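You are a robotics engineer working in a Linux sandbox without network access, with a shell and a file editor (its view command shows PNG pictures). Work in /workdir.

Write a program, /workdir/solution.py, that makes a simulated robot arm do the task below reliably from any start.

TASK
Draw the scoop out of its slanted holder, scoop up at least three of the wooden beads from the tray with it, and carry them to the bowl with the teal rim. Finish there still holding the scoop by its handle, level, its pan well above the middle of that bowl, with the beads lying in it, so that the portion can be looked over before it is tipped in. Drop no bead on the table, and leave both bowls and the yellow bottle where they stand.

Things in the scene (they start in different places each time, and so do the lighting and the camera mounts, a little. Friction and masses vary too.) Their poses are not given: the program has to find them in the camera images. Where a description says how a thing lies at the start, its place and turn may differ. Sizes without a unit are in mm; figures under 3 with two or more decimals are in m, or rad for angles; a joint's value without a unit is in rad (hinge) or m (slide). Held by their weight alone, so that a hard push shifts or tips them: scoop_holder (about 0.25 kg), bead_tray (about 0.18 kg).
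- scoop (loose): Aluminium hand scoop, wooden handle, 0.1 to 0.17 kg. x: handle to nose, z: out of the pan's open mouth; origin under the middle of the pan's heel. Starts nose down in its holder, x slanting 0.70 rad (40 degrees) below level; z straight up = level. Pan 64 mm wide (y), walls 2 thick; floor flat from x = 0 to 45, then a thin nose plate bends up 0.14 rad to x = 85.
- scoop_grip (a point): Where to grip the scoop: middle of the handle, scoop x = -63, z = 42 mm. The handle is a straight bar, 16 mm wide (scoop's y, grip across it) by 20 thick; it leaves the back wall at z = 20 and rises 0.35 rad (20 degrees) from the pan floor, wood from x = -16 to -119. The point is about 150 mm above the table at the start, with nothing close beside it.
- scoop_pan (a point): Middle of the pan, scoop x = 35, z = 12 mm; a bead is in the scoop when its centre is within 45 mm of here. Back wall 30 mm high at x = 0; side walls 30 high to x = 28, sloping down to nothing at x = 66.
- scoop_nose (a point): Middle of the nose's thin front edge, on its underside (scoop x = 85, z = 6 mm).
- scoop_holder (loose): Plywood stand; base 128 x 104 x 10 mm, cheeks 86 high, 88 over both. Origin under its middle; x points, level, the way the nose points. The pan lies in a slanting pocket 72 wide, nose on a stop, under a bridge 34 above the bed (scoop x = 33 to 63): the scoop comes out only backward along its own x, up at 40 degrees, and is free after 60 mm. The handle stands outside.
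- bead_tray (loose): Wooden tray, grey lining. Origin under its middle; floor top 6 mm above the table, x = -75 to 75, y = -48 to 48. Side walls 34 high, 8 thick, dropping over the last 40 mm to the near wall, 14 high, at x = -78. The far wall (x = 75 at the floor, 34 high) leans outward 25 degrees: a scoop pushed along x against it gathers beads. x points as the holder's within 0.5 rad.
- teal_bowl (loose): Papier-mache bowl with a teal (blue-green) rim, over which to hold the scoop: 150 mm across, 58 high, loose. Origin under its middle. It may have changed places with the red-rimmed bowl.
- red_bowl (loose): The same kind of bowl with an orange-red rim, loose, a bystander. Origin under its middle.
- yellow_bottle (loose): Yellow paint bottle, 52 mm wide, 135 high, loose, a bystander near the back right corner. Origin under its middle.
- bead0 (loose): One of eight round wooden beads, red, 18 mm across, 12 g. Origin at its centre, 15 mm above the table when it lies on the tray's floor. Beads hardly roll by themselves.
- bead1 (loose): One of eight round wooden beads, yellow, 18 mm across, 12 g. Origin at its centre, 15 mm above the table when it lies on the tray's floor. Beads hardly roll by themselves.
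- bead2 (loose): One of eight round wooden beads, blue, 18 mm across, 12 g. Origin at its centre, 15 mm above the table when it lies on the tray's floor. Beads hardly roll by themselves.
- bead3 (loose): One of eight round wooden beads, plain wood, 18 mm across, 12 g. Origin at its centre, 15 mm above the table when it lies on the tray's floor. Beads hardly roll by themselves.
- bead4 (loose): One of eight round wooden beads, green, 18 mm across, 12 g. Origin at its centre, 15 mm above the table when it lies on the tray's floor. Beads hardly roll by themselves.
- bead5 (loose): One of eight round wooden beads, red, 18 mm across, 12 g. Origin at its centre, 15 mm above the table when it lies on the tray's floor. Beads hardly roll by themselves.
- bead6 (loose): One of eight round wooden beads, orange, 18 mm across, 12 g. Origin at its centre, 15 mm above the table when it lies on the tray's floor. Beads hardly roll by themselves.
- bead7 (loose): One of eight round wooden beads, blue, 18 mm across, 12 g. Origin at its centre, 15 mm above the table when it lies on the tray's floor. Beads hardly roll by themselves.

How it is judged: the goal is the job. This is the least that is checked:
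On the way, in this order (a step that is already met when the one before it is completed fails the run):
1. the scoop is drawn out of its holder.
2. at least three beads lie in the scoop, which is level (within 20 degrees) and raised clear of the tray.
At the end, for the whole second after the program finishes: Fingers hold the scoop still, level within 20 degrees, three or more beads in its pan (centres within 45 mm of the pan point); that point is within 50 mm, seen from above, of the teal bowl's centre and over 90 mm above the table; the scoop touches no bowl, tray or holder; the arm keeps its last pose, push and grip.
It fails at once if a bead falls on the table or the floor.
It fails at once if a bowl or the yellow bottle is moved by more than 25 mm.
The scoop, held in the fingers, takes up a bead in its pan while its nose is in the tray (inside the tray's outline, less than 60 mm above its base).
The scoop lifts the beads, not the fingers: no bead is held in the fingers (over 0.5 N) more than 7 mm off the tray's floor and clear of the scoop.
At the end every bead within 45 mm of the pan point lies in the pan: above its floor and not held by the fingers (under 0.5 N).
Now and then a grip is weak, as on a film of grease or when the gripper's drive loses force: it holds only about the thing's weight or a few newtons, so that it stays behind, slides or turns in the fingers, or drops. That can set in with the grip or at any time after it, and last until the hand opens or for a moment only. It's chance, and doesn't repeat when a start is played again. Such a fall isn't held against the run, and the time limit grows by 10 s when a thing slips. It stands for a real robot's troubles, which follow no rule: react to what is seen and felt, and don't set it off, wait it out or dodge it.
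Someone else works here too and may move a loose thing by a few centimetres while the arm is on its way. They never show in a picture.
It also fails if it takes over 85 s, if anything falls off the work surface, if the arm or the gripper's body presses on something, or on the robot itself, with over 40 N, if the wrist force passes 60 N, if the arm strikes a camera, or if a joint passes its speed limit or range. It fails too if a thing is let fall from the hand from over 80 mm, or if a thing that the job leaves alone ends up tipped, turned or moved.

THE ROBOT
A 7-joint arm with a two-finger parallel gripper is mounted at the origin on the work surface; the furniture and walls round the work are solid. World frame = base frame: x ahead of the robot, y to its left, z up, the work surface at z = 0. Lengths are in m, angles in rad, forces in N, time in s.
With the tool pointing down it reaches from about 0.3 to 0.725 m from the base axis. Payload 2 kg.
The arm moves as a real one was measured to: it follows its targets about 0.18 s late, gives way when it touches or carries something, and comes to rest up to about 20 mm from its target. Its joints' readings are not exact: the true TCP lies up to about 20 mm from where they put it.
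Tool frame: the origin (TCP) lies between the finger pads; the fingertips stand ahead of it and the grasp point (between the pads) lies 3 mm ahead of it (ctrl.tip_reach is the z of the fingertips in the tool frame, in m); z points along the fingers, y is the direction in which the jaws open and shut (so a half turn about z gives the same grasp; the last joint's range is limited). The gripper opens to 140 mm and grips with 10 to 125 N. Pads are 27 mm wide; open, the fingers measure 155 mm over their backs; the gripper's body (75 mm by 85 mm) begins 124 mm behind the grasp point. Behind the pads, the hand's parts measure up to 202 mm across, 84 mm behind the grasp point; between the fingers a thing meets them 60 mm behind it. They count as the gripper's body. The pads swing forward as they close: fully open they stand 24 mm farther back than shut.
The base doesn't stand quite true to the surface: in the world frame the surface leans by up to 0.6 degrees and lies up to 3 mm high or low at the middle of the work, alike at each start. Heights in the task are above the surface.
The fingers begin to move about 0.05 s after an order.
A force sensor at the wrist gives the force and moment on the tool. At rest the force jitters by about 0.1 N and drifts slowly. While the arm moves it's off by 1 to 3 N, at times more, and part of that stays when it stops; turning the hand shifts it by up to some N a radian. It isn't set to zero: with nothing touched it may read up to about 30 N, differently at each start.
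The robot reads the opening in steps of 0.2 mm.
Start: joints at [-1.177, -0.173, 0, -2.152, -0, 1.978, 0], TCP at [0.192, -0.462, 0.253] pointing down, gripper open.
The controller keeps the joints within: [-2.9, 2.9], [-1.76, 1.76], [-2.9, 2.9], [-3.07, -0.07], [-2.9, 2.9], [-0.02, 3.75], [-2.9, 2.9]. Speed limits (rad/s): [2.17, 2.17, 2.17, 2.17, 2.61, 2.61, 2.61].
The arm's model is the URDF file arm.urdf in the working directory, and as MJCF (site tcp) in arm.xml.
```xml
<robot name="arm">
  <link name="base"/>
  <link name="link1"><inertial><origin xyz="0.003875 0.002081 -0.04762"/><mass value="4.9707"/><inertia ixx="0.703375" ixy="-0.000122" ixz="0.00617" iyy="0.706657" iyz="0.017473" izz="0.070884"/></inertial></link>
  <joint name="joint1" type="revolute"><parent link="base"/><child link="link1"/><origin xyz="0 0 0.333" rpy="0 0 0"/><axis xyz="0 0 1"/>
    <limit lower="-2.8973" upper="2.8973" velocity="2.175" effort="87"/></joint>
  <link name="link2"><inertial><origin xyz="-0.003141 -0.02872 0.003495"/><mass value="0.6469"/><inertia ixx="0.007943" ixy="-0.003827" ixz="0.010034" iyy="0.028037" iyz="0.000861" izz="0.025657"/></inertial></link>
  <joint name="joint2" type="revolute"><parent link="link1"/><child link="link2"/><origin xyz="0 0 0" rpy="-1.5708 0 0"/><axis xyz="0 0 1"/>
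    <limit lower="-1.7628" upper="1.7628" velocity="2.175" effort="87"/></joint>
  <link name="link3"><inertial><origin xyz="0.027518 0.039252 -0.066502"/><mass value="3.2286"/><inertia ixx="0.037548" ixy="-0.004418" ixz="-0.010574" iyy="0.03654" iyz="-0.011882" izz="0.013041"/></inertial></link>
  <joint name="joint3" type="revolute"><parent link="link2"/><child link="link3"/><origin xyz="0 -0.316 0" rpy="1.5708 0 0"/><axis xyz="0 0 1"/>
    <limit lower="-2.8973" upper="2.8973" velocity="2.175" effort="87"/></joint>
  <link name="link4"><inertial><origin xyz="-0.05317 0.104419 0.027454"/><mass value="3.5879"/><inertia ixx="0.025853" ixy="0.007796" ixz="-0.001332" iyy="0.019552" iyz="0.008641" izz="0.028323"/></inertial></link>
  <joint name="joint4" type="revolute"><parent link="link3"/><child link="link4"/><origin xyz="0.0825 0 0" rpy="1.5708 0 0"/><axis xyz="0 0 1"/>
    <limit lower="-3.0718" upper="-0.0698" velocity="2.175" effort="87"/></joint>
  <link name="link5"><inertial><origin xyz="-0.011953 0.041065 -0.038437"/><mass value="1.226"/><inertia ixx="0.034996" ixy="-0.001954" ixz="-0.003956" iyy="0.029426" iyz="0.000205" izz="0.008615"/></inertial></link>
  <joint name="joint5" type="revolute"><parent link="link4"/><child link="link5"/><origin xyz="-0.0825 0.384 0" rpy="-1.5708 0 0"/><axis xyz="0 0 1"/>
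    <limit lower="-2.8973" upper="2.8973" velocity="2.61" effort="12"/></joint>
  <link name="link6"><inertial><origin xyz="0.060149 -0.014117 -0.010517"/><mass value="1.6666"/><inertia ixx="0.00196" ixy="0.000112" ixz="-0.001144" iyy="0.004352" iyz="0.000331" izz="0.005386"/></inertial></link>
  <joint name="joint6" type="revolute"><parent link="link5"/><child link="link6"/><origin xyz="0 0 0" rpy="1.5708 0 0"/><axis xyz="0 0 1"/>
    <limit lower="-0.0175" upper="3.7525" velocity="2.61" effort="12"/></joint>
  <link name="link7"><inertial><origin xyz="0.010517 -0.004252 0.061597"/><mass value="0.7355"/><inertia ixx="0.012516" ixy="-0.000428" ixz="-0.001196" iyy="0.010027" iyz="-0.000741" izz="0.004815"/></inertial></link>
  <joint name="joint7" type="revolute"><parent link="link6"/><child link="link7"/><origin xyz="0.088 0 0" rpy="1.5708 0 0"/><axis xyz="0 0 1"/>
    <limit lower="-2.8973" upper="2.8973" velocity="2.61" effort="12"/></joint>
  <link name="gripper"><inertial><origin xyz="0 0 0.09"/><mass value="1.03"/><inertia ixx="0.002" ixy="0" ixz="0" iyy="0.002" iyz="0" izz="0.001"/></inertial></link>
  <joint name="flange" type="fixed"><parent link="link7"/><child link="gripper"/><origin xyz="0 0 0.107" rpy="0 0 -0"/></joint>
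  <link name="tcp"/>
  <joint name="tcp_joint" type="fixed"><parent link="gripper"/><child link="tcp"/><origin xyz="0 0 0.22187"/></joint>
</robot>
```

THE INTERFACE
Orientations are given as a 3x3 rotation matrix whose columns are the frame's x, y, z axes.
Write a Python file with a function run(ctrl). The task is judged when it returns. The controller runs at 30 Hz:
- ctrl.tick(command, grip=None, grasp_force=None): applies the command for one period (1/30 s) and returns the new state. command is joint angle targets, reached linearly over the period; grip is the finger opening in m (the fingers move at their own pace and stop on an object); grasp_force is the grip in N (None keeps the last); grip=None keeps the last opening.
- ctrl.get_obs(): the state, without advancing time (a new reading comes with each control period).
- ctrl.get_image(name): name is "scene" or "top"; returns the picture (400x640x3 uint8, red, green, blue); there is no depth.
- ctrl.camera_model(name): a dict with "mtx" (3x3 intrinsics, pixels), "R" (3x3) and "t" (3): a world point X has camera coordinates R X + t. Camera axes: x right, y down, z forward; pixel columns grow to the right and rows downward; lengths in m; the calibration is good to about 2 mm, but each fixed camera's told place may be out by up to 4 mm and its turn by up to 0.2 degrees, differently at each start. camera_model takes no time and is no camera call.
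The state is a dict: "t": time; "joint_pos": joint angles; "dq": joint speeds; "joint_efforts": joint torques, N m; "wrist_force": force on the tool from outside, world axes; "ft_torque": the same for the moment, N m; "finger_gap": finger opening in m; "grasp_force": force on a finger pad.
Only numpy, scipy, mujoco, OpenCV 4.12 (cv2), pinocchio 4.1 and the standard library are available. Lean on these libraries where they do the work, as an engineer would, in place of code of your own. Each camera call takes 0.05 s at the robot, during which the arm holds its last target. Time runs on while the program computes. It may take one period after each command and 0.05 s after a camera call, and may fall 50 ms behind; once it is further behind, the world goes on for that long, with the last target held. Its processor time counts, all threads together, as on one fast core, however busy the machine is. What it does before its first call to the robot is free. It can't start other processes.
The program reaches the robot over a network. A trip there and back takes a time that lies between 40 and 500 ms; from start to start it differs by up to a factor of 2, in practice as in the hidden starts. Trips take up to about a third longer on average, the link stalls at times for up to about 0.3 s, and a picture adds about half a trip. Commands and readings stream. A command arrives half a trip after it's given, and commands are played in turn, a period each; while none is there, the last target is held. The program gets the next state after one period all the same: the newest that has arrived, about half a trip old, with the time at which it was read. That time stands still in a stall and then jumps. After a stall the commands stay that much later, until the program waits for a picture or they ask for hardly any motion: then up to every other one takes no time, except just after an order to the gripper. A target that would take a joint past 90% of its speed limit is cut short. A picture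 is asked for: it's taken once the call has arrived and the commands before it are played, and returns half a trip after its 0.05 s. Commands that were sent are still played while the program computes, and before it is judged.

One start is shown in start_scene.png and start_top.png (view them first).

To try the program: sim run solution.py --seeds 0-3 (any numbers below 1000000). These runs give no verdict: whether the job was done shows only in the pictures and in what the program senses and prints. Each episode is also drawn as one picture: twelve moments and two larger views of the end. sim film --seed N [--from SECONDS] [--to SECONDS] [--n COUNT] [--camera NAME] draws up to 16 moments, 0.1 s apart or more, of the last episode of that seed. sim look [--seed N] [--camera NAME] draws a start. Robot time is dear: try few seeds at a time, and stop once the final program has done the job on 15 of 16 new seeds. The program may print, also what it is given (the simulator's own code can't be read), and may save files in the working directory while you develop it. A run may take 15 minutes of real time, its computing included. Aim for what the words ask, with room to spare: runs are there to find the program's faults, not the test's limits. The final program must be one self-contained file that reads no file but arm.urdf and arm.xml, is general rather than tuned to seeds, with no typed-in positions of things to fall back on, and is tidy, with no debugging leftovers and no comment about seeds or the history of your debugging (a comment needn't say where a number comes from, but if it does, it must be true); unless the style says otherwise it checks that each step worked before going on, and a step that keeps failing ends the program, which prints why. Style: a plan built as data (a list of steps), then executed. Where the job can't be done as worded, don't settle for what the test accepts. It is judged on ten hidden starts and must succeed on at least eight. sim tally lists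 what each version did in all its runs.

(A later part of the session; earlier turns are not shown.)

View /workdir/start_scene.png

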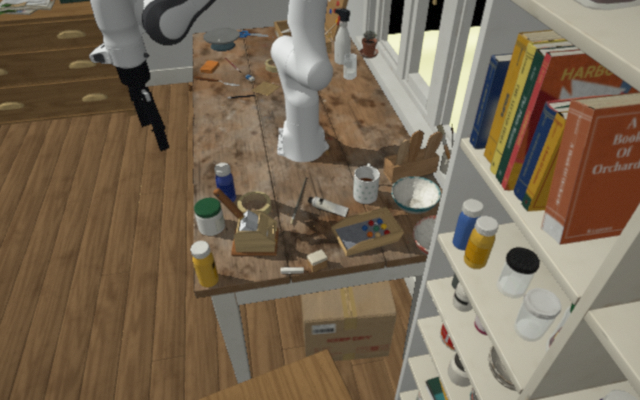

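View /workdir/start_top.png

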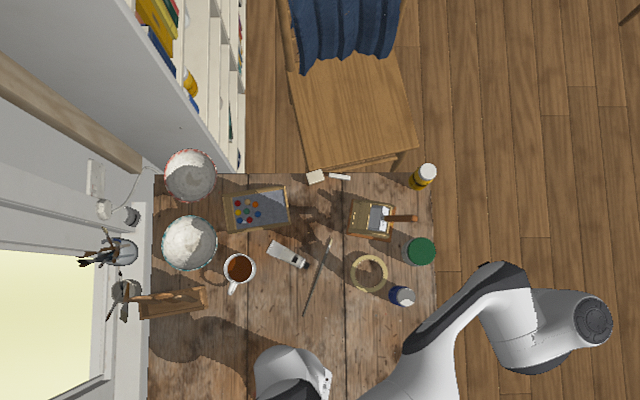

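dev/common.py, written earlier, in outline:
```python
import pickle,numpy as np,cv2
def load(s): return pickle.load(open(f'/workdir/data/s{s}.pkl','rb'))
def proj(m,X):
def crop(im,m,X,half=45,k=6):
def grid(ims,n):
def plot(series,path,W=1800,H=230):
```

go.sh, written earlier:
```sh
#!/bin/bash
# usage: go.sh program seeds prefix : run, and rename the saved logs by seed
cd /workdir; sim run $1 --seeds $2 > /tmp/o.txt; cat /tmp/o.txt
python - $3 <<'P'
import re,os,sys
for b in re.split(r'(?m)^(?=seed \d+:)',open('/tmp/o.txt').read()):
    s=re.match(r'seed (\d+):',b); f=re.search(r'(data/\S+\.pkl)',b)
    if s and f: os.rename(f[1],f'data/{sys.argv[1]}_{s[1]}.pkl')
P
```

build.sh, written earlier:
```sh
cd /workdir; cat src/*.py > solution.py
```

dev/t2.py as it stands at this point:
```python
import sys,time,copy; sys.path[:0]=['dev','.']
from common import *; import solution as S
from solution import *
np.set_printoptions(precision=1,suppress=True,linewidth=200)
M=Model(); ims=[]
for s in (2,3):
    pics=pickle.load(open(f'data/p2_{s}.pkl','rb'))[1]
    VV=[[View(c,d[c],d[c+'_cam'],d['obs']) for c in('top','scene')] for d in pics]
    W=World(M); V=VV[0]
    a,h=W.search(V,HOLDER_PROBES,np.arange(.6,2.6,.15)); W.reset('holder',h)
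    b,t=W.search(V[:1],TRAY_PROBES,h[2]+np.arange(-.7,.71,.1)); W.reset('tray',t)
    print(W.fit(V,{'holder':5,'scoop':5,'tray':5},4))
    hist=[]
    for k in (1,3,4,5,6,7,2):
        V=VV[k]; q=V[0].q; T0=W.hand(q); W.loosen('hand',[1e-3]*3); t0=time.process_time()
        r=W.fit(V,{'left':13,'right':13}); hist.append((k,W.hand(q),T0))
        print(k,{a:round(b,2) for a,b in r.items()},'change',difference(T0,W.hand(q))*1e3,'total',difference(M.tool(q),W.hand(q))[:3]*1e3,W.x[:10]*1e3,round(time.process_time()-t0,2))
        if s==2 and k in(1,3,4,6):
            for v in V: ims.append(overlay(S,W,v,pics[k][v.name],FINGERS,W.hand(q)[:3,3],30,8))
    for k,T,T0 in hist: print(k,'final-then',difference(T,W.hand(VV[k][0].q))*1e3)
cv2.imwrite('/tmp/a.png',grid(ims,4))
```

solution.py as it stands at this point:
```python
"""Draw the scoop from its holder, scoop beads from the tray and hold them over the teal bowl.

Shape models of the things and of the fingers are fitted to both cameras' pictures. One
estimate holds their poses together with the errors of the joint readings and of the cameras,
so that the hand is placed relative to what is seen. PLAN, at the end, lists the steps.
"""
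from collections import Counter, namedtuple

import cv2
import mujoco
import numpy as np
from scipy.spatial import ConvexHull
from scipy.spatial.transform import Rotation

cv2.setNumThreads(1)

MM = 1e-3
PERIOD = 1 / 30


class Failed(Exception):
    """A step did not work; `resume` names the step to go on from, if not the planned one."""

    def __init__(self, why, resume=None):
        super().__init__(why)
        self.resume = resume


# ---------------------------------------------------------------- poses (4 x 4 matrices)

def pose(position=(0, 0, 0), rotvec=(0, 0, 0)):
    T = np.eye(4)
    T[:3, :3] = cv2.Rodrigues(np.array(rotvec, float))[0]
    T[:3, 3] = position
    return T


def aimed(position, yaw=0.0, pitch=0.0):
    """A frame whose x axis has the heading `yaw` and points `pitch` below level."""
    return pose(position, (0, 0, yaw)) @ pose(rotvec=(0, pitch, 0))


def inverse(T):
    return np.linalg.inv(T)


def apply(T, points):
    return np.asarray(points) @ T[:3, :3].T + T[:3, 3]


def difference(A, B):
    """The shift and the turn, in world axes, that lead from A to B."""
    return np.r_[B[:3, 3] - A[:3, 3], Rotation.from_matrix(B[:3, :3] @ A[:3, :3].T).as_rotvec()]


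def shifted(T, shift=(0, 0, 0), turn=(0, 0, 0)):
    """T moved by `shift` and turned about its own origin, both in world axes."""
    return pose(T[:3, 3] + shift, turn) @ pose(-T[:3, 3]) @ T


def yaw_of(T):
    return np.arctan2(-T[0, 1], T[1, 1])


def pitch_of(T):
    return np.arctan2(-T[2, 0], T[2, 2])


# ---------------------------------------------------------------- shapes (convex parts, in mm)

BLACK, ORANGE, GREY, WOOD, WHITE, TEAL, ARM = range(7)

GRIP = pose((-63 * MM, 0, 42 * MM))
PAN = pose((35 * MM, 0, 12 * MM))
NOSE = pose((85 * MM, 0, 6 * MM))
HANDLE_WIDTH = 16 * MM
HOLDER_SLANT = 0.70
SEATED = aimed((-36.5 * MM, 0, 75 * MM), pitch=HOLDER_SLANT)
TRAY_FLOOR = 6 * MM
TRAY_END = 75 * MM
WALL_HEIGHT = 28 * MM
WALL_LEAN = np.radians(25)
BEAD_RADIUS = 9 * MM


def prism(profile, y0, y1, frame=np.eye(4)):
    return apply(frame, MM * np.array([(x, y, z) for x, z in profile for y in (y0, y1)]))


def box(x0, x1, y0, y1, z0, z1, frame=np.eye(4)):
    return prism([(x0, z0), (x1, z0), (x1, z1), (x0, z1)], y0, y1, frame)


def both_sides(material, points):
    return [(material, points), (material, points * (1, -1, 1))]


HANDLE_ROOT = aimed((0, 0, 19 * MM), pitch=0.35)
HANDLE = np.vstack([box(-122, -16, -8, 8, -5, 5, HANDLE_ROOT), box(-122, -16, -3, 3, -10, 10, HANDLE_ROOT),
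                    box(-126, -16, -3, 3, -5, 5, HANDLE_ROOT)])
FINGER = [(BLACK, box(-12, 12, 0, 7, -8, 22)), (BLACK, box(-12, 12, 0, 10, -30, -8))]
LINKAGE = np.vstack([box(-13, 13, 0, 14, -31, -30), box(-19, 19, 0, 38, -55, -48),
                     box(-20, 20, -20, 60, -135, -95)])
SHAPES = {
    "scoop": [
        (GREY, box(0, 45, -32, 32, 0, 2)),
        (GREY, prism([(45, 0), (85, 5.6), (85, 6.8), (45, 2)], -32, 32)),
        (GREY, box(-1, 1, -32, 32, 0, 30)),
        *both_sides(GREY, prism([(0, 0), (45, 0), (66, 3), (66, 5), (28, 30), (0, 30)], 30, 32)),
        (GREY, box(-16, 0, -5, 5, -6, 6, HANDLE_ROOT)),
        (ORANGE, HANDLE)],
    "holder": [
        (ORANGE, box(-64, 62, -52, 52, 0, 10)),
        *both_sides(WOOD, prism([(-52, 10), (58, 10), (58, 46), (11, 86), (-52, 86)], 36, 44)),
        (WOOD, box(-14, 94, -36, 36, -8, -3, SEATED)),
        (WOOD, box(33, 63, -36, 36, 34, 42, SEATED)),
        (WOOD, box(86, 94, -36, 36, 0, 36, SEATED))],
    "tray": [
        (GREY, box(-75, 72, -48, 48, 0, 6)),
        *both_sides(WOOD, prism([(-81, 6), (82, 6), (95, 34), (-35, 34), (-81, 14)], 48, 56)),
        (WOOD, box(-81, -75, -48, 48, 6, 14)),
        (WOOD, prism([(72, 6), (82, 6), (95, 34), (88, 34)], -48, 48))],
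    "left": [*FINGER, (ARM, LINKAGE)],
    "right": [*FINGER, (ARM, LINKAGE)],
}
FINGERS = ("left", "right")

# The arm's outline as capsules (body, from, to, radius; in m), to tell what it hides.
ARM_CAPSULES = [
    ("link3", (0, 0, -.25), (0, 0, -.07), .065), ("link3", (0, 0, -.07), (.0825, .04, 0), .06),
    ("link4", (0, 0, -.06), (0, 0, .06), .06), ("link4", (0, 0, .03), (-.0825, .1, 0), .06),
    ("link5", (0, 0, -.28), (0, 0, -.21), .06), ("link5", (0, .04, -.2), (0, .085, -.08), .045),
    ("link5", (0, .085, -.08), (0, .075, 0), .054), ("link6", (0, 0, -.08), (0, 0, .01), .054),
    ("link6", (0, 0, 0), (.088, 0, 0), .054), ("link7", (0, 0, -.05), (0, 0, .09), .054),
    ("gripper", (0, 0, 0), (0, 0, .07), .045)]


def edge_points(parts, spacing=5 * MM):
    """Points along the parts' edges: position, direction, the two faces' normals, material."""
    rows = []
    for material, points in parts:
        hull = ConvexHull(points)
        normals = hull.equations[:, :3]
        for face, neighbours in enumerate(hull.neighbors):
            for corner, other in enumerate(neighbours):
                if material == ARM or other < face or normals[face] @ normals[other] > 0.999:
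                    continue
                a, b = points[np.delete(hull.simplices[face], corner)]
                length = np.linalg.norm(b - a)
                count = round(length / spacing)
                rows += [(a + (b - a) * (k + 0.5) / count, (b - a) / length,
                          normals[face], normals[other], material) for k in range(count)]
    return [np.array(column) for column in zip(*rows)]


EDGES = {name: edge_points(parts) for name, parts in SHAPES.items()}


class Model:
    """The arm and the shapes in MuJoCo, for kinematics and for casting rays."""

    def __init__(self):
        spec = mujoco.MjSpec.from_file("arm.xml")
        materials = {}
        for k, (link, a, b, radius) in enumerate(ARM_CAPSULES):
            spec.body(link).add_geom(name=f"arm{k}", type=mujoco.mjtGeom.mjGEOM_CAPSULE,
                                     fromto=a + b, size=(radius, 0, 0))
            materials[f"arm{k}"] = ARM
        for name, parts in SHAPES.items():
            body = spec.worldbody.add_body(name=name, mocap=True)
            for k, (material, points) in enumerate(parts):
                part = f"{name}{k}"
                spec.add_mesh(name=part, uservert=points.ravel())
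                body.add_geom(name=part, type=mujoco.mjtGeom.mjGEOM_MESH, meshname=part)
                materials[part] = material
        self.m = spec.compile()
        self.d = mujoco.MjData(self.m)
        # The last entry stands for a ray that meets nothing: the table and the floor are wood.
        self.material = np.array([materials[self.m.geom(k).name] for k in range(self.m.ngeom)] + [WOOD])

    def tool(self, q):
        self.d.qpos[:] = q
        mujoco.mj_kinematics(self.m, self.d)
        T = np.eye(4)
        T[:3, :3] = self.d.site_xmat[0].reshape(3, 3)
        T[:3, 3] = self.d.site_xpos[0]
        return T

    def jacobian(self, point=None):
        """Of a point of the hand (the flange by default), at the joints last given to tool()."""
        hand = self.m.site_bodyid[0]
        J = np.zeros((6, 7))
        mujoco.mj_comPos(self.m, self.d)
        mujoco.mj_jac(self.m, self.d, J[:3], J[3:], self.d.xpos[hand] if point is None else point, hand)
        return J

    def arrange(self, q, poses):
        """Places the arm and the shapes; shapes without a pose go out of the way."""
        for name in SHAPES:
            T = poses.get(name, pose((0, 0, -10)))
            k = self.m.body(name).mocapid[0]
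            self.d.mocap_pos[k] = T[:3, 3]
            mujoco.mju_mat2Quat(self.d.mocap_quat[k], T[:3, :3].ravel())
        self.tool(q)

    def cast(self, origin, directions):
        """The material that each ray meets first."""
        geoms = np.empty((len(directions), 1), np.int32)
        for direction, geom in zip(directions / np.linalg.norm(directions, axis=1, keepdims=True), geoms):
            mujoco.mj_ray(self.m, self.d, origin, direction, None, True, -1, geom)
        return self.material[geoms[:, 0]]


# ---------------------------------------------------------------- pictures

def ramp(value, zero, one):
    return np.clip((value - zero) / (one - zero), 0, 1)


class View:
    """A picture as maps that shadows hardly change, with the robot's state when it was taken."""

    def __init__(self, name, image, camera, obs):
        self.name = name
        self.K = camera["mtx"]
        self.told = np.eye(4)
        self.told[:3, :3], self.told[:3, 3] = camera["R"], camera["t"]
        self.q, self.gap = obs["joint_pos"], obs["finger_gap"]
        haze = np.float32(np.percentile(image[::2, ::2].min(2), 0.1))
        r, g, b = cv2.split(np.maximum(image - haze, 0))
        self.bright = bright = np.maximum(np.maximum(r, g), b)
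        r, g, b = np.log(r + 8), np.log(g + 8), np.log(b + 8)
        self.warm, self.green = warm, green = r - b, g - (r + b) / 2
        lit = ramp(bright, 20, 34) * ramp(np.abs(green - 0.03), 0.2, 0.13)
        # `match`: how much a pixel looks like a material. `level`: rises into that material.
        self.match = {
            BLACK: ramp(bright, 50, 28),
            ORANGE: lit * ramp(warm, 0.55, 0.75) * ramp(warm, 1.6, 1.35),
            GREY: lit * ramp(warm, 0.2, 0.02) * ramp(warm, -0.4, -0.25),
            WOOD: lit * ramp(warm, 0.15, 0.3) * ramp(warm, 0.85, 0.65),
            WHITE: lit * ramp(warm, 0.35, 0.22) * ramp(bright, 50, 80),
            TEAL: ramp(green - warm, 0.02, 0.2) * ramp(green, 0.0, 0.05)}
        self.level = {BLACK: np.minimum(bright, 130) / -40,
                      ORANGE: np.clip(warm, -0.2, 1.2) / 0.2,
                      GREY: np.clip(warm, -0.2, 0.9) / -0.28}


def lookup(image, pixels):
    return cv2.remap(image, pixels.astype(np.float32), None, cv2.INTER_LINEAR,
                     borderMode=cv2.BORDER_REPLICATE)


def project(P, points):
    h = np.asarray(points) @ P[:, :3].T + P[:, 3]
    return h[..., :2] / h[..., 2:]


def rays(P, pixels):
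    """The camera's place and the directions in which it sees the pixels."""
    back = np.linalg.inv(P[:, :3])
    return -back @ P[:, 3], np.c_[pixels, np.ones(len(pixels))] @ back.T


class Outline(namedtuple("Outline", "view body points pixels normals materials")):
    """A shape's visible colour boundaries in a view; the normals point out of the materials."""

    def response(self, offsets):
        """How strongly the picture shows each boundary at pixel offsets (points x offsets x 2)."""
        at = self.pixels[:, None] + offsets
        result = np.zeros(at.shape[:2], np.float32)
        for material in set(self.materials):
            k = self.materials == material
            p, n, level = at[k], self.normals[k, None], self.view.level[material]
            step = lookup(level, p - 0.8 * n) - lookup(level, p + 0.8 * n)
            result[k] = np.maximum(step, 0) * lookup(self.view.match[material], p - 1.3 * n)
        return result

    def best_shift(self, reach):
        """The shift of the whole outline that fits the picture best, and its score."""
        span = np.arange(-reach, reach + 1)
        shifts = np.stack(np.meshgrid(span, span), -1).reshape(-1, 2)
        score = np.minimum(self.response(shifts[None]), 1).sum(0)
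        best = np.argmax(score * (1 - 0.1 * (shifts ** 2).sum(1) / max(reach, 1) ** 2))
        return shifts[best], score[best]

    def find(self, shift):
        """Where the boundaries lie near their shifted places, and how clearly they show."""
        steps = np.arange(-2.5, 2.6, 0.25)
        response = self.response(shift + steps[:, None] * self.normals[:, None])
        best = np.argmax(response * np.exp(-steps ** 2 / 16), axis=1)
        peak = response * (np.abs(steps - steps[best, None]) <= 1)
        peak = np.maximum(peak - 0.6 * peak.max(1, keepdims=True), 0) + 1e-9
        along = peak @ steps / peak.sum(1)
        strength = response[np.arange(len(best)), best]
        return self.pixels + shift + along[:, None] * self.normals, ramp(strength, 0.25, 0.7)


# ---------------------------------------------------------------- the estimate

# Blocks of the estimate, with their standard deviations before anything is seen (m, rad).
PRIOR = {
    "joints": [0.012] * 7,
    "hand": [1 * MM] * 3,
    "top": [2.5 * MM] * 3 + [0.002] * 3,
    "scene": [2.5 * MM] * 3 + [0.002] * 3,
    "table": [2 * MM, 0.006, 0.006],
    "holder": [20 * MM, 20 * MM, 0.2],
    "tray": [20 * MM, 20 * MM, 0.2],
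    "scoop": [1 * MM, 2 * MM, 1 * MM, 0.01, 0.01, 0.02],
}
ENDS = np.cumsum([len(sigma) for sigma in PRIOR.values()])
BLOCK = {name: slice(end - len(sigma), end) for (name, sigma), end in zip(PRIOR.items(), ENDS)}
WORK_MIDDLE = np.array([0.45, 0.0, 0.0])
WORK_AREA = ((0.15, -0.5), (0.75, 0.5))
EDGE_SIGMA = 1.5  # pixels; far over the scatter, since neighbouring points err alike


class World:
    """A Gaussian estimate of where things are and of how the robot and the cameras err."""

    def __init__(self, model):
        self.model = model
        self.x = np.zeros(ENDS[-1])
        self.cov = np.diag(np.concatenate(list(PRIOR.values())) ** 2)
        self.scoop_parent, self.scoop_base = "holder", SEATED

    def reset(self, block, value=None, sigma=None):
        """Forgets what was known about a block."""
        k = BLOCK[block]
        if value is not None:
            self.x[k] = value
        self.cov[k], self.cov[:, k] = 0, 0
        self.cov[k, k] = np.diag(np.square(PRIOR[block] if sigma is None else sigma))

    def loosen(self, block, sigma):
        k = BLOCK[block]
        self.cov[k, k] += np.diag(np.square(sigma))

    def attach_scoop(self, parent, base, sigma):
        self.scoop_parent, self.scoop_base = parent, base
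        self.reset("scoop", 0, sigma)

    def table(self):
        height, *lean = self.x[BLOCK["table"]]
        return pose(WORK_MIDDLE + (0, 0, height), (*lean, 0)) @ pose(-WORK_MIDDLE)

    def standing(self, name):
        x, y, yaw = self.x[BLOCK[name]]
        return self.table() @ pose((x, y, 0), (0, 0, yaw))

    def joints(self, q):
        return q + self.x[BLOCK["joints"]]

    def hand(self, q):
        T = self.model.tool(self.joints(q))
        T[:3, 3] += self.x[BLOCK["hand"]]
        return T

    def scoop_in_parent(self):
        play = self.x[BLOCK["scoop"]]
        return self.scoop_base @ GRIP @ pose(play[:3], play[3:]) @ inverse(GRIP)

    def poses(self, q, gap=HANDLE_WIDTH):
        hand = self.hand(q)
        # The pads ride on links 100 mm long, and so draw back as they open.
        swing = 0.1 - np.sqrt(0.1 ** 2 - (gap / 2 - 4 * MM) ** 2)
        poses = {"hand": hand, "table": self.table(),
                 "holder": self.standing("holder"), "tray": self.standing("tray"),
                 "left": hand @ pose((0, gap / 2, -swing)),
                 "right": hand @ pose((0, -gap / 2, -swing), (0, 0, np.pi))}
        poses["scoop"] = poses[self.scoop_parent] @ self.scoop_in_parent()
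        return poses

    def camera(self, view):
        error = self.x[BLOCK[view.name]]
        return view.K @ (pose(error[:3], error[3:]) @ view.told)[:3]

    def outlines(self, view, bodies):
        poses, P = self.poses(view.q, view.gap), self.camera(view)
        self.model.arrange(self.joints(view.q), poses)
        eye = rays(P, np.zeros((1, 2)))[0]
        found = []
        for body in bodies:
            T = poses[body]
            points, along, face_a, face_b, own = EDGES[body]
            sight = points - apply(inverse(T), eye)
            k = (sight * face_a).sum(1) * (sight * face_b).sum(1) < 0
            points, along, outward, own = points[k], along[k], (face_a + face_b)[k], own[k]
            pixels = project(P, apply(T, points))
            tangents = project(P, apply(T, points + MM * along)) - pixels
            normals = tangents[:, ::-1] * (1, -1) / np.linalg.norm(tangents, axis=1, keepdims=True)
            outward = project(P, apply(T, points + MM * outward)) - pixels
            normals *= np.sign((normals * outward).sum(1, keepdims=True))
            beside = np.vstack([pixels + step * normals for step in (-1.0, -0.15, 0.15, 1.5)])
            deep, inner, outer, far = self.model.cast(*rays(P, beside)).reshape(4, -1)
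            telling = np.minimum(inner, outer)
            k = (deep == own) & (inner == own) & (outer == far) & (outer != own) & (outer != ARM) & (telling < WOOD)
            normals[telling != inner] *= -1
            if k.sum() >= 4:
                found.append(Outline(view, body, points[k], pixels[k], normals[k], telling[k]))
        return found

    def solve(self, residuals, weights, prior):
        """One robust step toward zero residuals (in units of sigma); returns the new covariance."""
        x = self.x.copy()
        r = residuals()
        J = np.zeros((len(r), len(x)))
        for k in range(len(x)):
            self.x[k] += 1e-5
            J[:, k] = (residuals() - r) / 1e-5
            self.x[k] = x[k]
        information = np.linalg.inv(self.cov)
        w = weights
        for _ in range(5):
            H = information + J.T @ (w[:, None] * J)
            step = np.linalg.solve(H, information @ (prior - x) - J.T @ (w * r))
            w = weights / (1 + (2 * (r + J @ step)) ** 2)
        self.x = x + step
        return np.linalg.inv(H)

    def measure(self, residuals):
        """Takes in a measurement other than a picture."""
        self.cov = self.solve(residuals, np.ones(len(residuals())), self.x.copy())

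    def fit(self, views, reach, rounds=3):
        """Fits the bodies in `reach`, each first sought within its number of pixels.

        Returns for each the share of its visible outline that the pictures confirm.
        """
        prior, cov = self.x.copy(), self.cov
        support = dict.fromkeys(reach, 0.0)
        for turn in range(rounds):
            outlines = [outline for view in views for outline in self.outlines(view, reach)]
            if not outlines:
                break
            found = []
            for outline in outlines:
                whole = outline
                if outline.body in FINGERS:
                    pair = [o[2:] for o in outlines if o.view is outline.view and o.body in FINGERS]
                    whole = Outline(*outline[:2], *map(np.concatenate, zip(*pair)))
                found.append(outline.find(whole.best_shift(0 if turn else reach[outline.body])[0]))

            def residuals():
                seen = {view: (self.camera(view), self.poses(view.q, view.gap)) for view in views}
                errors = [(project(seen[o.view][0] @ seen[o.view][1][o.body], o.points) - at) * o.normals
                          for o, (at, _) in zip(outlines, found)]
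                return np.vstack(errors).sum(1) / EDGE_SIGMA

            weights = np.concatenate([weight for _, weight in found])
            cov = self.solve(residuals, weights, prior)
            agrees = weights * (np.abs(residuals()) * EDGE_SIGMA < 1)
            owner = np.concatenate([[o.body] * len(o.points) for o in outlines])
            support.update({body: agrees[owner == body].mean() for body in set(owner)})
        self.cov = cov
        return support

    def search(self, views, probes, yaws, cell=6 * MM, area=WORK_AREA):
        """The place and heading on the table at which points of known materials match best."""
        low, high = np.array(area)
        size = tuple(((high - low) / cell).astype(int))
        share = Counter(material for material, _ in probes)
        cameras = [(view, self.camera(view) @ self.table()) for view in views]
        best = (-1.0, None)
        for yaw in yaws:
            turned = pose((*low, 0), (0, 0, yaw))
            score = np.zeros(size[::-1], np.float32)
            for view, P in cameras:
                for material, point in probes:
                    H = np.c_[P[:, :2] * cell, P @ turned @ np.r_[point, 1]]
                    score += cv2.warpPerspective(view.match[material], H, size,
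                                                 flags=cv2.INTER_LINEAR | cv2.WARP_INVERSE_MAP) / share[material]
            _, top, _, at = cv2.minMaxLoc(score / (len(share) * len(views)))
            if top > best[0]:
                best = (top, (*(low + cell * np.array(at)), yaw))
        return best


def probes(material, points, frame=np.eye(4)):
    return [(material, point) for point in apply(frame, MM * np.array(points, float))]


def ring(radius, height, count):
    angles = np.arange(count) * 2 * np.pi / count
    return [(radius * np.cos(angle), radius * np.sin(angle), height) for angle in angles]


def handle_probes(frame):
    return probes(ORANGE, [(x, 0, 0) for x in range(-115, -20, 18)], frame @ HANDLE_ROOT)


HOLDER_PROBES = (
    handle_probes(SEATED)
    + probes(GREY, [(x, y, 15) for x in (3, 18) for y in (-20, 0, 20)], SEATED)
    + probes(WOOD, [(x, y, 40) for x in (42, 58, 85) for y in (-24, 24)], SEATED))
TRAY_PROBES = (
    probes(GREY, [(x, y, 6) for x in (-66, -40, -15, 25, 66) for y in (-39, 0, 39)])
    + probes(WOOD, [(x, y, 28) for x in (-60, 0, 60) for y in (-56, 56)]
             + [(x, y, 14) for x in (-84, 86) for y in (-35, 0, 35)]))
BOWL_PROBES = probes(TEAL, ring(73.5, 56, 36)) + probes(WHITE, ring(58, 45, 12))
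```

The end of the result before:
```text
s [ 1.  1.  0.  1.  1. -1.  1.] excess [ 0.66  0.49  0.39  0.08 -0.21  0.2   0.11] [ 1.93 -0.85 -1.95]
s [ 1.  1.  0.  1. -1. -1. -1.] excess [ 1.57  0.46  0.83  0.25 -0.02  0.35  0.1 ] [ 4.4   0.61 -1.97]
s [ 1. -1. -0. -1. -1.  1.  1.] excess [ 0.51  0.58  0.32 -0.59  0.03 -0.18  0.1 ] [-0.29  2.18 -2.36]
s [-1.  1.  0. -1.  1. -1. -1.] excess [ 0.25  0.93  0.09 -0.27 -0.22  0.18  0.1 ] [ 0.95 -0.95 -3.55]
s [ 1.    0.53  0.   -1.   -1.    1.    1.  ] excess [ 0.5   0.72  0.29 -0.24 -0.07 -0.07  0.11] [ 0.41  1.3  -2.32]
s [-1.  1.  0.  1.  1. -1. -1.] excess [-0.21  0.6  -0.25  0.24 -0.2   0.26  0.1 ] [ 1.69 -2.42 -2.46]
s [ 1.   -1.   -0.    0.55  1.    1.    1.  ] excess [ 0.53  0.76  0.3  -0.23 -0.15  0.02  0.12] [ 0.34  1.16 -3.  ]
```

```bash
cd /workdir; python - <<'E'
p='src/a_geometry.py'; s=open(p).read()
s=s.replace("FINGER = [(BLACK, box(-12, 12, 0, 7, -8, 22)), (BLACK, box(-12, 12, 0, 10, -30, -8))]","FINGER = [(BLACK, np.vstack([box(-12, 12, 0, 6, -8, 22), box(-12, 12, 0, 8, -8, 0)])),\n          (BLACK, box(-12, 12, 0, 12, -30, -8))]")
s=s.replace("""        self.m = spec.compile()
""","""        self.m = spec.compile()
        self.m.opt.gravity[:] = 0
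        self.m.opt.disableflags |= mujoco.mjtDisableBit.mjDSBL_CONSTRAINT.value
""")
s=s.replace("""    def arrange(""","""    def inertial_torque(self, speed, acceleration):
        self.d.qvel[:], self.d.qacc[:] = speed, acceleration
        mujoco.mj_inverse(self.m, self.d)
        return self.d.qfrc_inverse

    def arrange(""")
s=s.replace("""    def __init__(self):
        spec =""","""    def __init__(self):
        spec =""")
open(p,'w').write(s)
p='src/b_vision.py'; s=open(p).read()
s=s.replace("""        self.bright = bright = np""","""        bright = np""").replace("self.warm, self.green = warm, green = r - b","warm, green = r - b")
s=s.replace("""                      GREY: np.clip(warm, -0.2, 0.9) / -0.28}
""","""                      GREY: np.clip(warm, -0.2, 0.9) / -0.28}
        # Hue as a unit vector, fading to nothing on grey.
        colour = np.hypot(warm, 2 * green) + 1e-6
        self.hue = np.dstack([warm, 2 * green]) * (ramp(colour, 0.2, 0.4) / colour)[..., None]
""")
s=s.replace('''

def probes(material''','''
    def beads(self, view, frame, low, high):
        """Centres of the beads seen in the frame's xy plane between two corners."""
        margin = 8
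        corner = np.array(low) - margin * MM
        size = ((np.array(high) - low) / MM).astype(int) + 2 * margin
        P = self.camera(view) @ frame
        H = np.c_[P[:, :2] * MM, P @ (*corner, 0, 1)]
        hue = cv2.warpPerspective(view.hue, H, tuple(size), flags=cv2.INTER_LINEAR | cv2.WARP_INVERSE_MAP)
        disc = cv2.getStructuringElement(cv2.MORPH_ELLIPSE, (15, 15)).astype(np.float32)
        even = np.linalg.norm(cv2.filter2D(hue, -1, disc / disc.sum()), axis=2)
        even = even[margin:-margin, margin:-margin].copy()
        centres = []
        while even.max() > 0.7:
            at = cv2.minMaxLoc(even)[3]
            centres.append(low + MM * np.array(at))
            cv2.circle(even, at, 14, 0, -1)
        return np.reshape(centres, (-1, 2))


def probes(material''')
open(p,'w').write(s)
E
cat > src/c_arm.py <<'E'


# ---------------------------------------------------------------- the arm

# The arm's servo and joint friction, identified from logged motion.
JOINT_STIFFNESS = np.diag([40, 30, 50, 25, 35, 25, 10])
JOINT_DAMPING = np.diag([4, 6, 5, 5, 3, 2, 1])
FLANGE_STIFFNESS = np.diag([400] * 3 + [15] * 3)
FLANGE_DAMPING = np.diag([37] * 3 + [2] * 3)
FRICTION = np.array([0.65, 0.8, 0.85, 0.65, 0.88, 0.78, 0.33])
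TORQUE_BIAS = np.array([-0.2, -1.15, -0.1, 1.15, 0.24, 0.0, -0.1])
JOINT_RANGE = np.array([[-2.9, 2.9], [-1.76, 1.76], [-2.9, 2.9], [-3.07, -0.07],
                        [-2.9, 2.9], [-0.02, 3.75], [-2.9, 2.9]]) + (0.1, -0.1)
FREE_JOINTS = [0, 1, 3, 4, 5, 6]  # the third joint stays put, which keeps the elbow up
JOINT_SPEED = 1.3
FORCE_LIMIT = 14.0
SCOOP_WEIGHT = 1.3


class Arm:
    """Streams smooth paths with the servo's known errors fed forward, and watches the senses."""

    def __init__(self, ctrl, world):
        self.ctrl, self.world, self.model = ctrl, world, world.model
        self.obs = ctrl.get_obs()
        self.q = self.obs["joint_pos"].copy()
        self.speed = np.zeros(7)
        self.drag = np.zeros(7)  # which way each joint last moved, from -1 to 1
        self.trim = np.zeros(3)  # what must be added to a target for the hand to rest on it
        self.forces = deque([self.obs["wrist_force"]], maxlen=8)
        self.tare()
        self.delay = 0.4
        self.holding = False

    def tare(self):
        self.zero = np.mean(self.forces, axis=0)

    def force(self):
        return np.mean(self.forces, axis=0) - self.zero

    def hand(self):
        """Where the hand is."""
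        return self.world.hand(self.obs["joint_pos"])

    def target(self):
        """Where the hand was last sent."""
        return shifted(self.world.hand(self.q), -self.trim)

    def tick(self, q=None, grip=None, grasp_force=None):
        q = self.q if q is None else q
        speed = (q - self.q) / PERIOD
        acceleration = np.clip((speed - self.speed) / PERIOD, -3, 3)
        self.drag += (np.sign(speed) - self.drag) * np.minimum(np.abs(q - self.q) / 0.0007, 0.5)
        self.q, self.speed = q, speed
        torque = FRICTION * self.drag + TORQUE_BIAS
        if self.holding:
            centre = (self.model.tool(q) @ self.world.scoop_in_parent())[:3, 3]
            torque += self.model.jacobian(centre)[2] * SCOOP_WEIGHT
        self.model.tool(q)
        J = self.model.jacobian()
        torque += 0.8 * (JOINT_DAMPING + J.T @ FLANGE_DAMPING @ J) @ speed
        torque += 0.8 * self.model.inertial_torque(speed, acceleration)
        lead = np.linalg.solve(JOINT_STIFFNESS + J.T @ FLANGE_STIFFNESS @ J, torque)
        self.obs = self.ctrl.tick(q + lead, grip=grip, grasp_force=grasp_force)
        self.forces.append(self.obs["wrist_force"])

    def wait(self, seconds):
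        for _ in range(round(seconds / PERIOD)):
            self.tick()

    def rest(self):
        """Waits until the readings show the end of the motion."""
        self.wait(self.delay)
        for _ in range(20):
            if np.abs(self.obs["dq"]).max() < 0.015:
                break
            self.tick()

    def look(self, *cameras):
        self.wait(0.2)
        views = []
        for name in cameras:
            before = self.ctrl.get_obs()["t"]
            image = self.ctrl.get_image(name)
            self.obs = self.ctrl.get_obs()
            self.delay += 0.3 * (np.clip(self.obs["t"] - before, 0.2, 0.8) - self.delay)
            views.append(View(name, image, self.ctrl.camera_model(name), self.obs))
        return views

    def solve(self, goal, q):
        q = q.copy()
        for _ in range(8):
            T = self.world.hand(q)
            error = difference(T, shifted(goal, self.trim))
            if np.abs(error).max() < 2e-5:
                break
            q[FREE_JOINTS] += np.linalg.lstsq(self.model.jacobian(T[:3, 3])[:, FREE_JOINTS], error, 1e-3)[0]
        if np.abs(error).max() > MM or (q < JOINT_RANGE[:, 0]).any() or (q > JOINT_RANGE[:, 1]).any():
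            raise Failed("the path leaves the arm's reach")
        return q

    def follow(self, waypoints, seconds, frame=np.eye(4), watch=None):
        """Leads a frame of the hand smoothly through poses; `watch` may cut the motion short."""
        knots = [self.target() @ frame, *waypoints]
        steps = np.array([difference(A, B) for A, B in zip(knots, knots[1:])])
        lengths = np.linalg.norm(steps * (1, 1, 1, 0.15, 0.15, 0.15), axis=1) + 1e-6
        joints = [self.q]
        for A, step, length in zip(knots, steps, lengths):
            count = int(length / 0.015) + 1
            for s in np.arange(1, count + 1) / count:
                joints.append(self.solve(shifted(A, s * step[:3], s * step[3:]) @ inverse(frame), joints[-1]))
        along = np.r_[0, np.cumsum(np.concatenate(
            [np.full(int(length / 0.015) + 1, length / (int(length / 0.015) + 1)) for length in lengths]))]
        along /= along[-1]
        path = PchipInterpolator(along, joints)
        steepest = np.abs(np.diff(joints, axis=0) / np.diff(along)[:, None]).max()
        count = int(max(seconds, 1.6 * steepest / JOINT_SPEED) / PERIOD) + 1
        for k in range(1, count + 1):
            self.tick(path((1 - np.cos(np.pi * k / count)) / 2))
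            if np.linalg.norm(self.force()) > FORCE_LIMIT:
                self.give_way()
                raise Failed("the hand ran into something")
            if self.holding and self.grip_failing():
                self.brake()
                raise Failed("the grip gave way", "find the slipped scoop")
            if watch and watch():
                self.brake()
                break

    def move(self, goal, speed, frame=np.eye(4), watch=None):
        """A straight move of a frame of the hand, at a mean speed."""
        step = difference(self.target() @ frame, goal)
        length = np.linalg.norm(step * (1, 1, 1, 0.2, 0.2, 0.2))
        self.follow([goal], 0.3 + length / speed, frame, watch)

    def brake(self):
        for _ in range(5):
            self.tick(self.q + 0.65 * self.speed * PERIOD)

    def give_way(self):
        """Takes the target back to where the arm is, so that it stops pushing."""
        for q in np.linspace(self.q, self.obs["joint_pos"], 10)[1:]:
            self.tick(q)
        self.rest()

    def settle(self, goal, frame=np.eye(4), tolerance=1.5 * MM):
        """Brings a frame of the free hand to rest on a pose."""
        for _ in range(3):
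            error = difference(self.hand() @ frame, goal)[:3]
            if np.linalg.norm(error) < tolerance:
                break
            self.trim += np.clip(difference(self.hand() @ frame, self.target() @ frame)[:3], -4 * MM, 4 * MM) * 0.8
            self.move(goal, 0.05, frame)
            self.rest()

    def grip_failing(self):
        return self.obs["finger_gap"] < HANDLE_WIDTH - 5 * MM
E
sed -i 's/from collections import Counter, namedtuple/from collections import Counter, deque, namedtuple/; s/^from scipy.spatial import ConvexHull/from scipy.interpolate import PchipInterpolator\nfrom scipy.spatial import ConvexHull/' src/a_geometry.py
cat > src/d_job.py <<'E'


# ---------------------------------------------------------------- the steps

BOTH = ("top", "scene")
DOWNWARD = pose(rotvec=(0, np.pi, 0))
GRASP = GRIP @ aimed((0, 0, 0), pitch=-0.55) @ DOWNWARD @ pose((0, 0, -3 * MM))  # the hand, in the scoop's frame
OPENING = 60 * MM
GRIP_FORCE = 90
IN_HAND_SIGMA = [4 * MM, 0.5 * MM, 4 * MM, 0.015, 0.03, 0.01]
CREEP_SIGMA = [1 * MM, 0.2 * MM, 1 * MM, 0.003, 0.01, 0.003]
CARRY_PITCH = -0.14
PRESS = 4 * MM
UP = np.array([0.0, 0.0, 1.0])


class Job:
    def __init__(self, ctrl, model):
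        self.world = World(model)
        self.arm = Arm(ctrl, self.world)

    # ---- seeing

    def scoop(self):
        return self.world.poses(self.arm.obs["joint_pos"])["scoop"]

    def held(self, point):
        """A frame of the scoop, in the hand's frame."""
        return self.world.scoop_in_parent() @ point

    def locate(self, views, name, points, yaws, area=WORK_AREA):
        score, place = self.world.search(views, points, yaws, 7 * MM, area)
        if score < 0.55:
            raise Failed(f"the {name} is not to be seen")
        self.world.reset(name, place)

    def has_moved(self, views, name):
        """Whether a thing's outline no longer lies where it was."""
        outlines = [o for view in views for o in self.world.outlines(view, [name])]
        here = sum(o.best_shift(1)[1] for o in outlines)
        return here < max(0.85 * sum(o.best_shift(18)[1] for o in outlines),
                          0.35 * sum(len(o.points) for o in outlines))

    def refind(self, views, name, points):
        """Seeks a thing again near its old place, if it has left it."""
        if not self.has_moved(views, name):
            self.world.loosen(name, [1 * MM, 1 * MM, 0.01])
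            return False
        *place, yaw = self.world.x[BLOCK[name]]
        self.locate(views, name, points, yaw + np.arange(-0.6, 0.61, 0.1), np.add(place, [[-0.09], [0.09]]))
        return True

    def fit(self, views, reach):
        self.world.loosen("hand", [0.7 * MM] * 3)
        return self.world.fit(views, reach)

    def see_grasp(self, cameras, hand_reach=4):
        views = self.arm.look(*cameras)
        moved = self.refind(views, "holder", HOLDER_PROBES)
        support = self.fit(views, {"holder": 4, "scoop": 4, "left": hand_reach, "right": hand_reach})
        if max(support["left"], support["right"]) < 0.5:
            raise Failed("the fingers are not to be seen")
        if support["scoop"] < 0.4:
            raise Failed("the scoop is not where it was")
        return moved

    def see_held(self, views, others=()):
        self.world.loosen("scoop", CREEP_SIGMA)
        support = self.fit(views, dict.fromkeys(("scoop", *FINGERS, *others), 3))
        if support["scoop"] < 0.4:
            raise Failed("the scoop is not in the fingers as it was")
        return support

    def find_bowl(self, view):
        score, (x, y, _) = self.world.search([view], BOWL_PROBES, [0], 3 * MM)
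        if score < 0.5:
            raise Failed("the teal bowl is not to be seen")
        self.bowl = apply(self.world.table(), (x, y, 0))

    def beads_in_pan(self, view):
        frame = self.scoop() @ pose((0, 0, 2 * MM + BEAD_RADIUS))
        return self.world.beads(view, frame, (7 * MM, -24 * MM), (80 * MM, 24 * MM))

    def on_tray(self, x, y, height, pitch):
        return self.world.standing("tray") @ aimed((x, y, TRAY_FLOOR + height), pitch=pitch)

    # ---- fetching the scoop

    def survey(self):
        views = self.arm.look(*BOTH)
        self.locate(views, "holder", HOLDER_PROBES, np.arange(0, 2 * np.pi, 0.2))
        self.locate(views[:1], "tray", TRAY_PROBES, yaw_of(self.world.standing("holder")) + np.arange(-0.7, 0.71, 0.1))
        support = self.world.fit(views, {"holder": 5, "scoop": 5, "tray": 5}, 4)
        if min(support.values()) < 0.45:
            raise Failed("the holder, the scoop and the tray do not all show clearly")
        self.find_bowl(views[0])

    def sight_hand(self):
        """Shows the fingers to both cameras above the holder, which tells the joints' errors."""
        above = apply(self.world.standing("holder"), (-0.03, 0, 0.28))
        self.arm.tick(grip=OPENING)
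        self.arm.move(aimed(above, np.pi / 2, -0.65) @ DOWNWARD, 0.22)
        self.see_grasp(BOTH, 13)

    def approach(self):
        for _ in range(3):
            self.arm.move(self.scoop() @ GRASP @ pose((0, 0, -85 * MM)), 0.18)
            if not self.see_grasp(["scene"]):
                return
        raise Failed("the holder does not stay put")

    def straddle(self):
        self.arm.tare()
        self.arm.move(self.scoop() @ GRASP, 0.09)
        if self.see_grasp(["scene"]):
            self.arm.move(self.arm.target() @ pose((0, 0, -85 * MM)), 0.1)
            raise Failed("the holder has moved")
        self.arm.settle(self.scoop() @ GRASP)

    def grip(self):
        arm = self.arm
        arm.wait(0.1)
        arm.tare()
        for opening in np.r_[np.linspace(OPENING, 28 * MM, 6), np.linspace(26 * MM, 12 * MM, 10), 0]:
            arm.tick(grip=opening, grasp_force=GRIP_FORCE)
        arm.wait(arm.delay + 0.2)
        if abs(arm.obs["finger_gap"] - HANDLE_WIDTH) > 3 * MM or arm.obs["grasp_force"] < 20:
            raise Failed("the fingers have not closed firmly on the handle")
        # The pads centre and square the handle; along them it lies as it was seen.
        seen = inverse(arm.hand()) @ self.scoop() @ GRIP
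        nominal = inverse(GRASP) @ GRIP
        x, _, z = (inverse(nominal) @ seen)[:3, 3]
        base = nominal @ aimed((x, 0, z), pitch=pitch_of(inverse(nominal) @ seen)) @ inverse(GRIP)
        self.world.attach_scoop("hand", base, IN_HAND_SIGMA)
        arm.holding = True

    def draw(self):
        bed = self.world.standing("holder") @ SEATED
        start = self.arm.target()
        out = shifted(start, bed[:3, :3] @ (-80 * MM, 0, 4 * MM))
        self.arm.move(out, 0.06)
        self.arm.move(shifted(out, 45 * MM * UP), 0.12)
        self.see_held(self.arm.look("scene"))

    # ---- scooping

    def sight_tray(self):
        """Shows the level scoop to both cameras, short of the tray, and finds the beads."""
        self.arm.move(self.on_tray(-0.10, 0, 0.135, CARRY_PITCH), 0.18, self.held(NOSE))
        views = self.arm.look(*BOTH)
        self.refind(views, "tray", TRAY_PROBES)
        if self.see_held(views, ["tray"])["tray"] < 0.45:
            raise Failed("the tray does not show clearly")
        beads = self.world.beads(views[0], self.on_tray(0, 0, BEAD_RADIUS, 0), (-62 * MM, -40 * MM), (69 * MM, 40 * MM))
        print("beads in tray", np.round(beads / MM).tolist())
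        if len(beads) < 3:
            raise Failed("fewer than three beads show in the tray")
        self.lane = np.clip((beads[:, 1].min() + beads[:, 1].max()) / 2, -6 * MM, 6 * MM)
        self.start = np.clip(beads[:, 0].min() - 22 * MM, -50 * MM, 10 * MM)
        # Steep enough for the pan's underside to clear the near wall.
        self.entry_pitch = max(0.33, np.arctan2(22 * MM, self.start + TRAY_END))

    def lower(self):
        for _ in range(3):
            hover = self.on_tray(self.start, self.lane, 45 * MM, self.entry_pitch)
            self.arm.move(hover, 0.14, self.held(NOSE))
            views = self.arm.look("scene")
            moved = self.refind(views, "tray", TRAY_PROBES)
            self.see_held(views, ["tray"])
            if not moved:
                return
        raise Failed("the tray does not stay put")

    def touch_down(self):
        arm, nose = self.arm, self.held(NOSE)
        near = self.on_tray(self.start, self.lane, 10 * MM, self.entry_pitch)
        arm.move(near, 0.06, nose)
        arm.rest()
        arm.settle(near, nose, 2 * MM)
        arm.wait(0.2)
        arm.tare()
        for depth in (5, 9, 13):
            arm.move(self.on_tray(self.start, self.lane, -depth * MM, self.entry_pitch), 0.03, nose)
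            arm.rest()
            arm.wait(0.15)
            if arm.force()[2] > 1.0:
                break
        else:
            raise Failed("the nose does not meet the tray's floor")
        q = arm.obs["joint_pos"]

        def height():
            poses = self.world.poses(q)
            return (inverse(poses["tray"]) @ poses["scoop"] @ NOSE)[2:3, 3] - TRAY_FLOOR

        print("touch", height(), arm.force(), depth)
        if height()[0] > 8 * MM:
            raise Failed("the scoop has met something above the tray's floor")
        self.world.loosen("hand", [0, 0, 2 * MM])
        self.world.measure(lambda: height() / (2 * MM))

    def stroke(self):
        """Slides the nose under the beads to the far wall, then up that wall while tipping back."""
        nose = self.held(NOSE)
        self.arm.move(self.on_tray(self.start, self.lane, -PRESS, self.entry_pitch), 0.05, nose)
        self.arm.move(self.on_tray(TRAY_END - MM, self.lane, -PRESS, 0.24), 0.035, nose)
        curl = [self.on_tray(TRAY_END - MM + height * np.tan(WALL_LEAN), self.lane, height, pitch)
                for height, pitch in ((2 * MM, 0.14), (13 * MM, 0.0), (WALL_HEIGHT, -0.16))]
        self.arm.follow(curl, 2.0, nose)

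    def lift(self):
        """Raises the scoop over the tray, rolls the beads to the heel, and counts them."""
        nose = self.held(NOSE)
        self.arm.follow([self.on_tray(0.07, self.lane, 0.055, -0.3), self.on_tray(0.045, 0, 0.09, -0.38)], 1.4, nose)
        self.arm.wait(0.3)
        self.arm.move(self.on_tray(0.045, 0, 0.09, CARRY_PITCH), 0.08, nose)
        views = self.arm.look(*BOTH)
        self.see_held(views)
        beads = self.beads_in_pan(views[0])
        print("beads in pan", np.round(beads / MM).tolist())
        if len(beads) < 3:
            raise Failed("fewer than three beads lie in the pan")
        self.find_bowl(views[0])

    # ---- presenting

    def over_bowl(self, pitch):
        heading = min(np.pi / 2, np.arctan2(self.bowl[1], self.bowl[0]) + 0.85)
        return aimed(self.bowl + 0.135 * UP, heading, pitch)

    def carry(self):
        pan = self.held(PAN)
        here, there = self.arm.target() @ pan, self.over_bowl(CARRY_PITCH)
        raised = shifted(here, (there[2, 3] - here[2, 3]) * UP + 0.2 * (there[:3, 3] - here[:3, 3]) * (1, 1, 0))
        self.arm.follow([raised, there], 2.8, pan)

    def present(self):
        for _ in range(3):
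            self.arm.move(self.over_bowl(-0.05), 0.08, self.held(PAN))
            views = self.arm.look(*BOTH)
            self.see_held(views)
            self.find_bowl(views[0])
            error = difference(self.scoop() @ PAN, self.over_bowl(0))
            beads = self.beads_in_pan(views[0])
            print("final", np.round(error, 3), np.round(beads / MM).tolist())
            if np.linalg.norm(error[:3]) < 12 * MM:
                return
        raise Failed("the pan does not come to rest over the bowl")


Step = namedtuple("Step", "name action retry_from")

PLAN = [
    Step("survey", Job.survey, "survey"),
    Step("sight the hand", Job.sight_hand, "sight the hand"),
    Step("approach", Job.approach, "sight the hand"),
    Step("straddle", Job.straddle, "sight the hand"),
    Step("grip", Job.grip, None),
    Step("draw", Job.draw, None),
    Step("sight the tray", Job.sight_tray, None),
    Step("lower", Job.lower, None),
    Step("touch down", Job.touch_down, None),
    Step("stroke", Job.stroke, None),
    Step("lift", Job.lift, None),
    Step("carry", Job.carry, None),
    Step("present", Job.present, None),
]


def run(ctrl):
    job = Job(ctrl, Model())
    names = [step.name for step in PLAN]
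    failures = Counter()
    index = 0
    while index < len(PLAN):
        step = PLAN[index]
        try:
            step.action(job)
            index += 1
        except Failed as failure:
            failures[step.name] += 1
            print(f"{job.arm.obs['t']:.1f} s, {step.name}: {failure}")
            resume = failure.resume or step.retry_from
            if failures[step.name] >= 3 or resume not in names:
                print("Giving up.")
                return
            index = names.index(resume)
    print("Done.")
E
cat > dev/recorder.py <<'E'


# ======== development recorder (appended to the solution for test runs only)
import pickle as _pk, time as _time, traceback as _tb, copy as _cp
_REC={'log':[],'pics':[],'fits':[],'steps':[]}
class _Proxy:
    def __init__(s,c): s.c=c; s.tip_reach=c.tip_reach
    def get_obs(s): return s.c.get_obs()
    def camera_model(s,n): return s.c.camera_model(n)
    def get_image(s,n):
        im=s.c.get_image(n); _REC['pics'].append((n,im,s.c.camera_model(n),s.c.get_obs())); return im
    def tick(s,q,grip=None,grasp_force=None):
        j=_REC['job']; grip,grasp_force=_inject(j,grip,grasp_force)
        o=s.c.tick(q,grip=grip,grasp_force=grasp_force); w=j.world
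        _REC['log'].append((j.arm.q.copy(),o,np.array(q),w.x.copy(),w.scoop_parent,w.scoop_base,j.arm.zero,j.arm.trim.copy())); return o
def _inject(j,g,f): return g,f
_ji=Job.__init__
def _init(s,*a): _REC['job']=s; _ji(s,*a)
Job.__init__=_init
_vi=View.__init__
def _vinit(s,*a): _vi(s,*a); s._k=len(_REC['pics'])-1
View.__init__=_vinit
_fit=World.fit
def _wfit(s,views,reach,*a,**k):
    x0=s.x.copy(); c0=s.cov.copy(); r=_fit(s,views,reach,*a,**k)
    _REC['fits'].append(dict(views=[v._k for v in views],reach=reach,x0=x0,cov0=c0,x=s.x.copy(),parent=s.scoop_parent,base=s.scoop_base,support=r,step=_REC['steps'][-1][0])); return r
World.fit=_wfit
def _wrap(st):
    def act(j):
        _REC['steps'].append((st.name,j.arm.obs['t'])); return st.action(j)
    return st._replace(action=act)
PLAN[:]=[_wrap(s) for s in PLAN]
if 'RECOVERY' in globals(): RECOVERY[:]=[_wrap(s) for s in RECOVERY]
_run=run
def run(ctrl):
    try: _run(_Proxy(ctrl))
    except Exception: print(_tb.format_exc())
    finally:
        _REC.pop('job'); n=f'data/r_{_time.time():.3f}.pkl'; _pk.dump(_REC,open(n,'wb')); print(n)
E
cat > dev/try.sh <<'E'
cd /workdir; sh dev/build.sh; cat solution.py dev/recorder.py $2 > dev/traced.py; dev/go.sh dev/traced.py $1 r
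E
cat > dev/show.py <<'E'
import sys; sys.path[:0]=['dev','.']
from common import *; import solution as S
from solution import *
np.set_printoptions(precision=1,suppress=True,linewidth=200)
R=pickle.load(open(f'data/r_{sys.argv[1]}.pkl','rb')); M=Model(); W=World(M); ims=[]
print(' | '.join(f'{n} {t:.1f}' for n,t in R['steps']))
for f in R['fits']:
    W.scoop_parent,W.scoop_base=f['parent'],f['base']; V=[View(*R['pics'][k]) for k in f['views']]
    W.x=f['x0']; p0=W.poses(V[0].q); W.x=f['x']; p=W.poses(V[0].q)
    print(f"{R['pics'][f['views'][0]][3]['t']:5.1f} {f['step']:16s}",' '.join(f'{k}:{v:.2f}' for k,v in f['support'].items()),'hand',difference(p0['hand'],p['hand'])[:3]*1e3,'scoop',difference(p0['scoop']@NOSE,p['scoop']@NOSE)*1e3,'play',W.x[BLOCK['scoop']]*1e3)
    for k,v in zip(f['views'],V):
        im=overlay(S,W,v,R['pics'][k][1],list(f['reach']),p['scoop'][:3,3],55,3); cv2.putText(im,f"{f['step']} {R['pics'][k][3]['t']:.1f}",(3,14),0,.5,(255,255,255),2); ims.append(im)
cv2.imwrite('/tmp/b.png',grid(ims,6))
t=[];E=[];N=[];NC=[]
L=R['log']
for q,o,c,x,par,base,z,trim in L:
    W.x,W.scoop_parent,W.scoop_base=x,par,base; p=W.poses(o['joint_pos']); pc=W.poses(q); t.append(o['t'])
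    E.append(difference(pc['hand'],p['hand'])[:3]+trim); n=inverse(p['tray'])@p['scoop']@NOSE; N.append([*(n[:3,3]-[0,0,TRAY_FLOOR]),pitch_of(n)/10])
t=np.array(t); k=(t>=float(sys.argv[2]))&(t<=float(sys.argv[3])) if len(sys.argv)>2 else t>=0
g=lambda n:np.array([l[1][n] for l in L])[k]
plot([('hand err',t[k],np.clip(np.array(E)[k]*1e3,-10,10)),('nose in tray, pitch*100',t[k],np.clip(np.array(N)[k]*1e3,-40,90)),('nose z',t[k],np.clip(np.array(N)[k][:,1:3]*1e3,-8,12)),('F',t[k],g('wrist_force')-np.array([l[6] for l in L])[k]),('M',t[k],g('ft_torque')-g('ft_torque')[0]),('gap',t[k],np.minimum(g('finger_gap')*1e3,22)),('grip',t[k],g('grasp_force'))],'/tmp/a.png',H=190)
E
sh dev/try.sh 2
```

```text
seed 2: ran (37.3 s, 1.57 s of it while the program computed)
  peaks (forces smoothed over 0.04 s; joint_speed as a share of its limit): {'wrist_N': 4.67, 'joint_speed': 0.35}
  printed:
    beads in tray [[61.0, 2.0], [31.0, 2.0], [58.0, -25.0], [34.0, 22.0], [59.0, 22.0], [8.0, 13.0], [3.0, -11.0], [33.0, -24.0]]
    touch [0.00269896] [-1.69525174 -1.42090608  4.99885546] 5
    beads in pan [[10.0, 9.0], [25.0, -22.0], [24.0, 0.0], [10.0, -10.0], [23.0, 21.0]]
    final [-0.003  0.007  0.002 -0.039  0.006  0.01 ] [[24.0, -21.0], [24.0, -1.0], [12.0, -10.0], [22.0, 22.0], [11.0, 9.0]]
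    Done.
    data/r_1799218149.575.pkl
seed 2 drawn, picture: /workdir/pics/film_29_2.png
1 run
```

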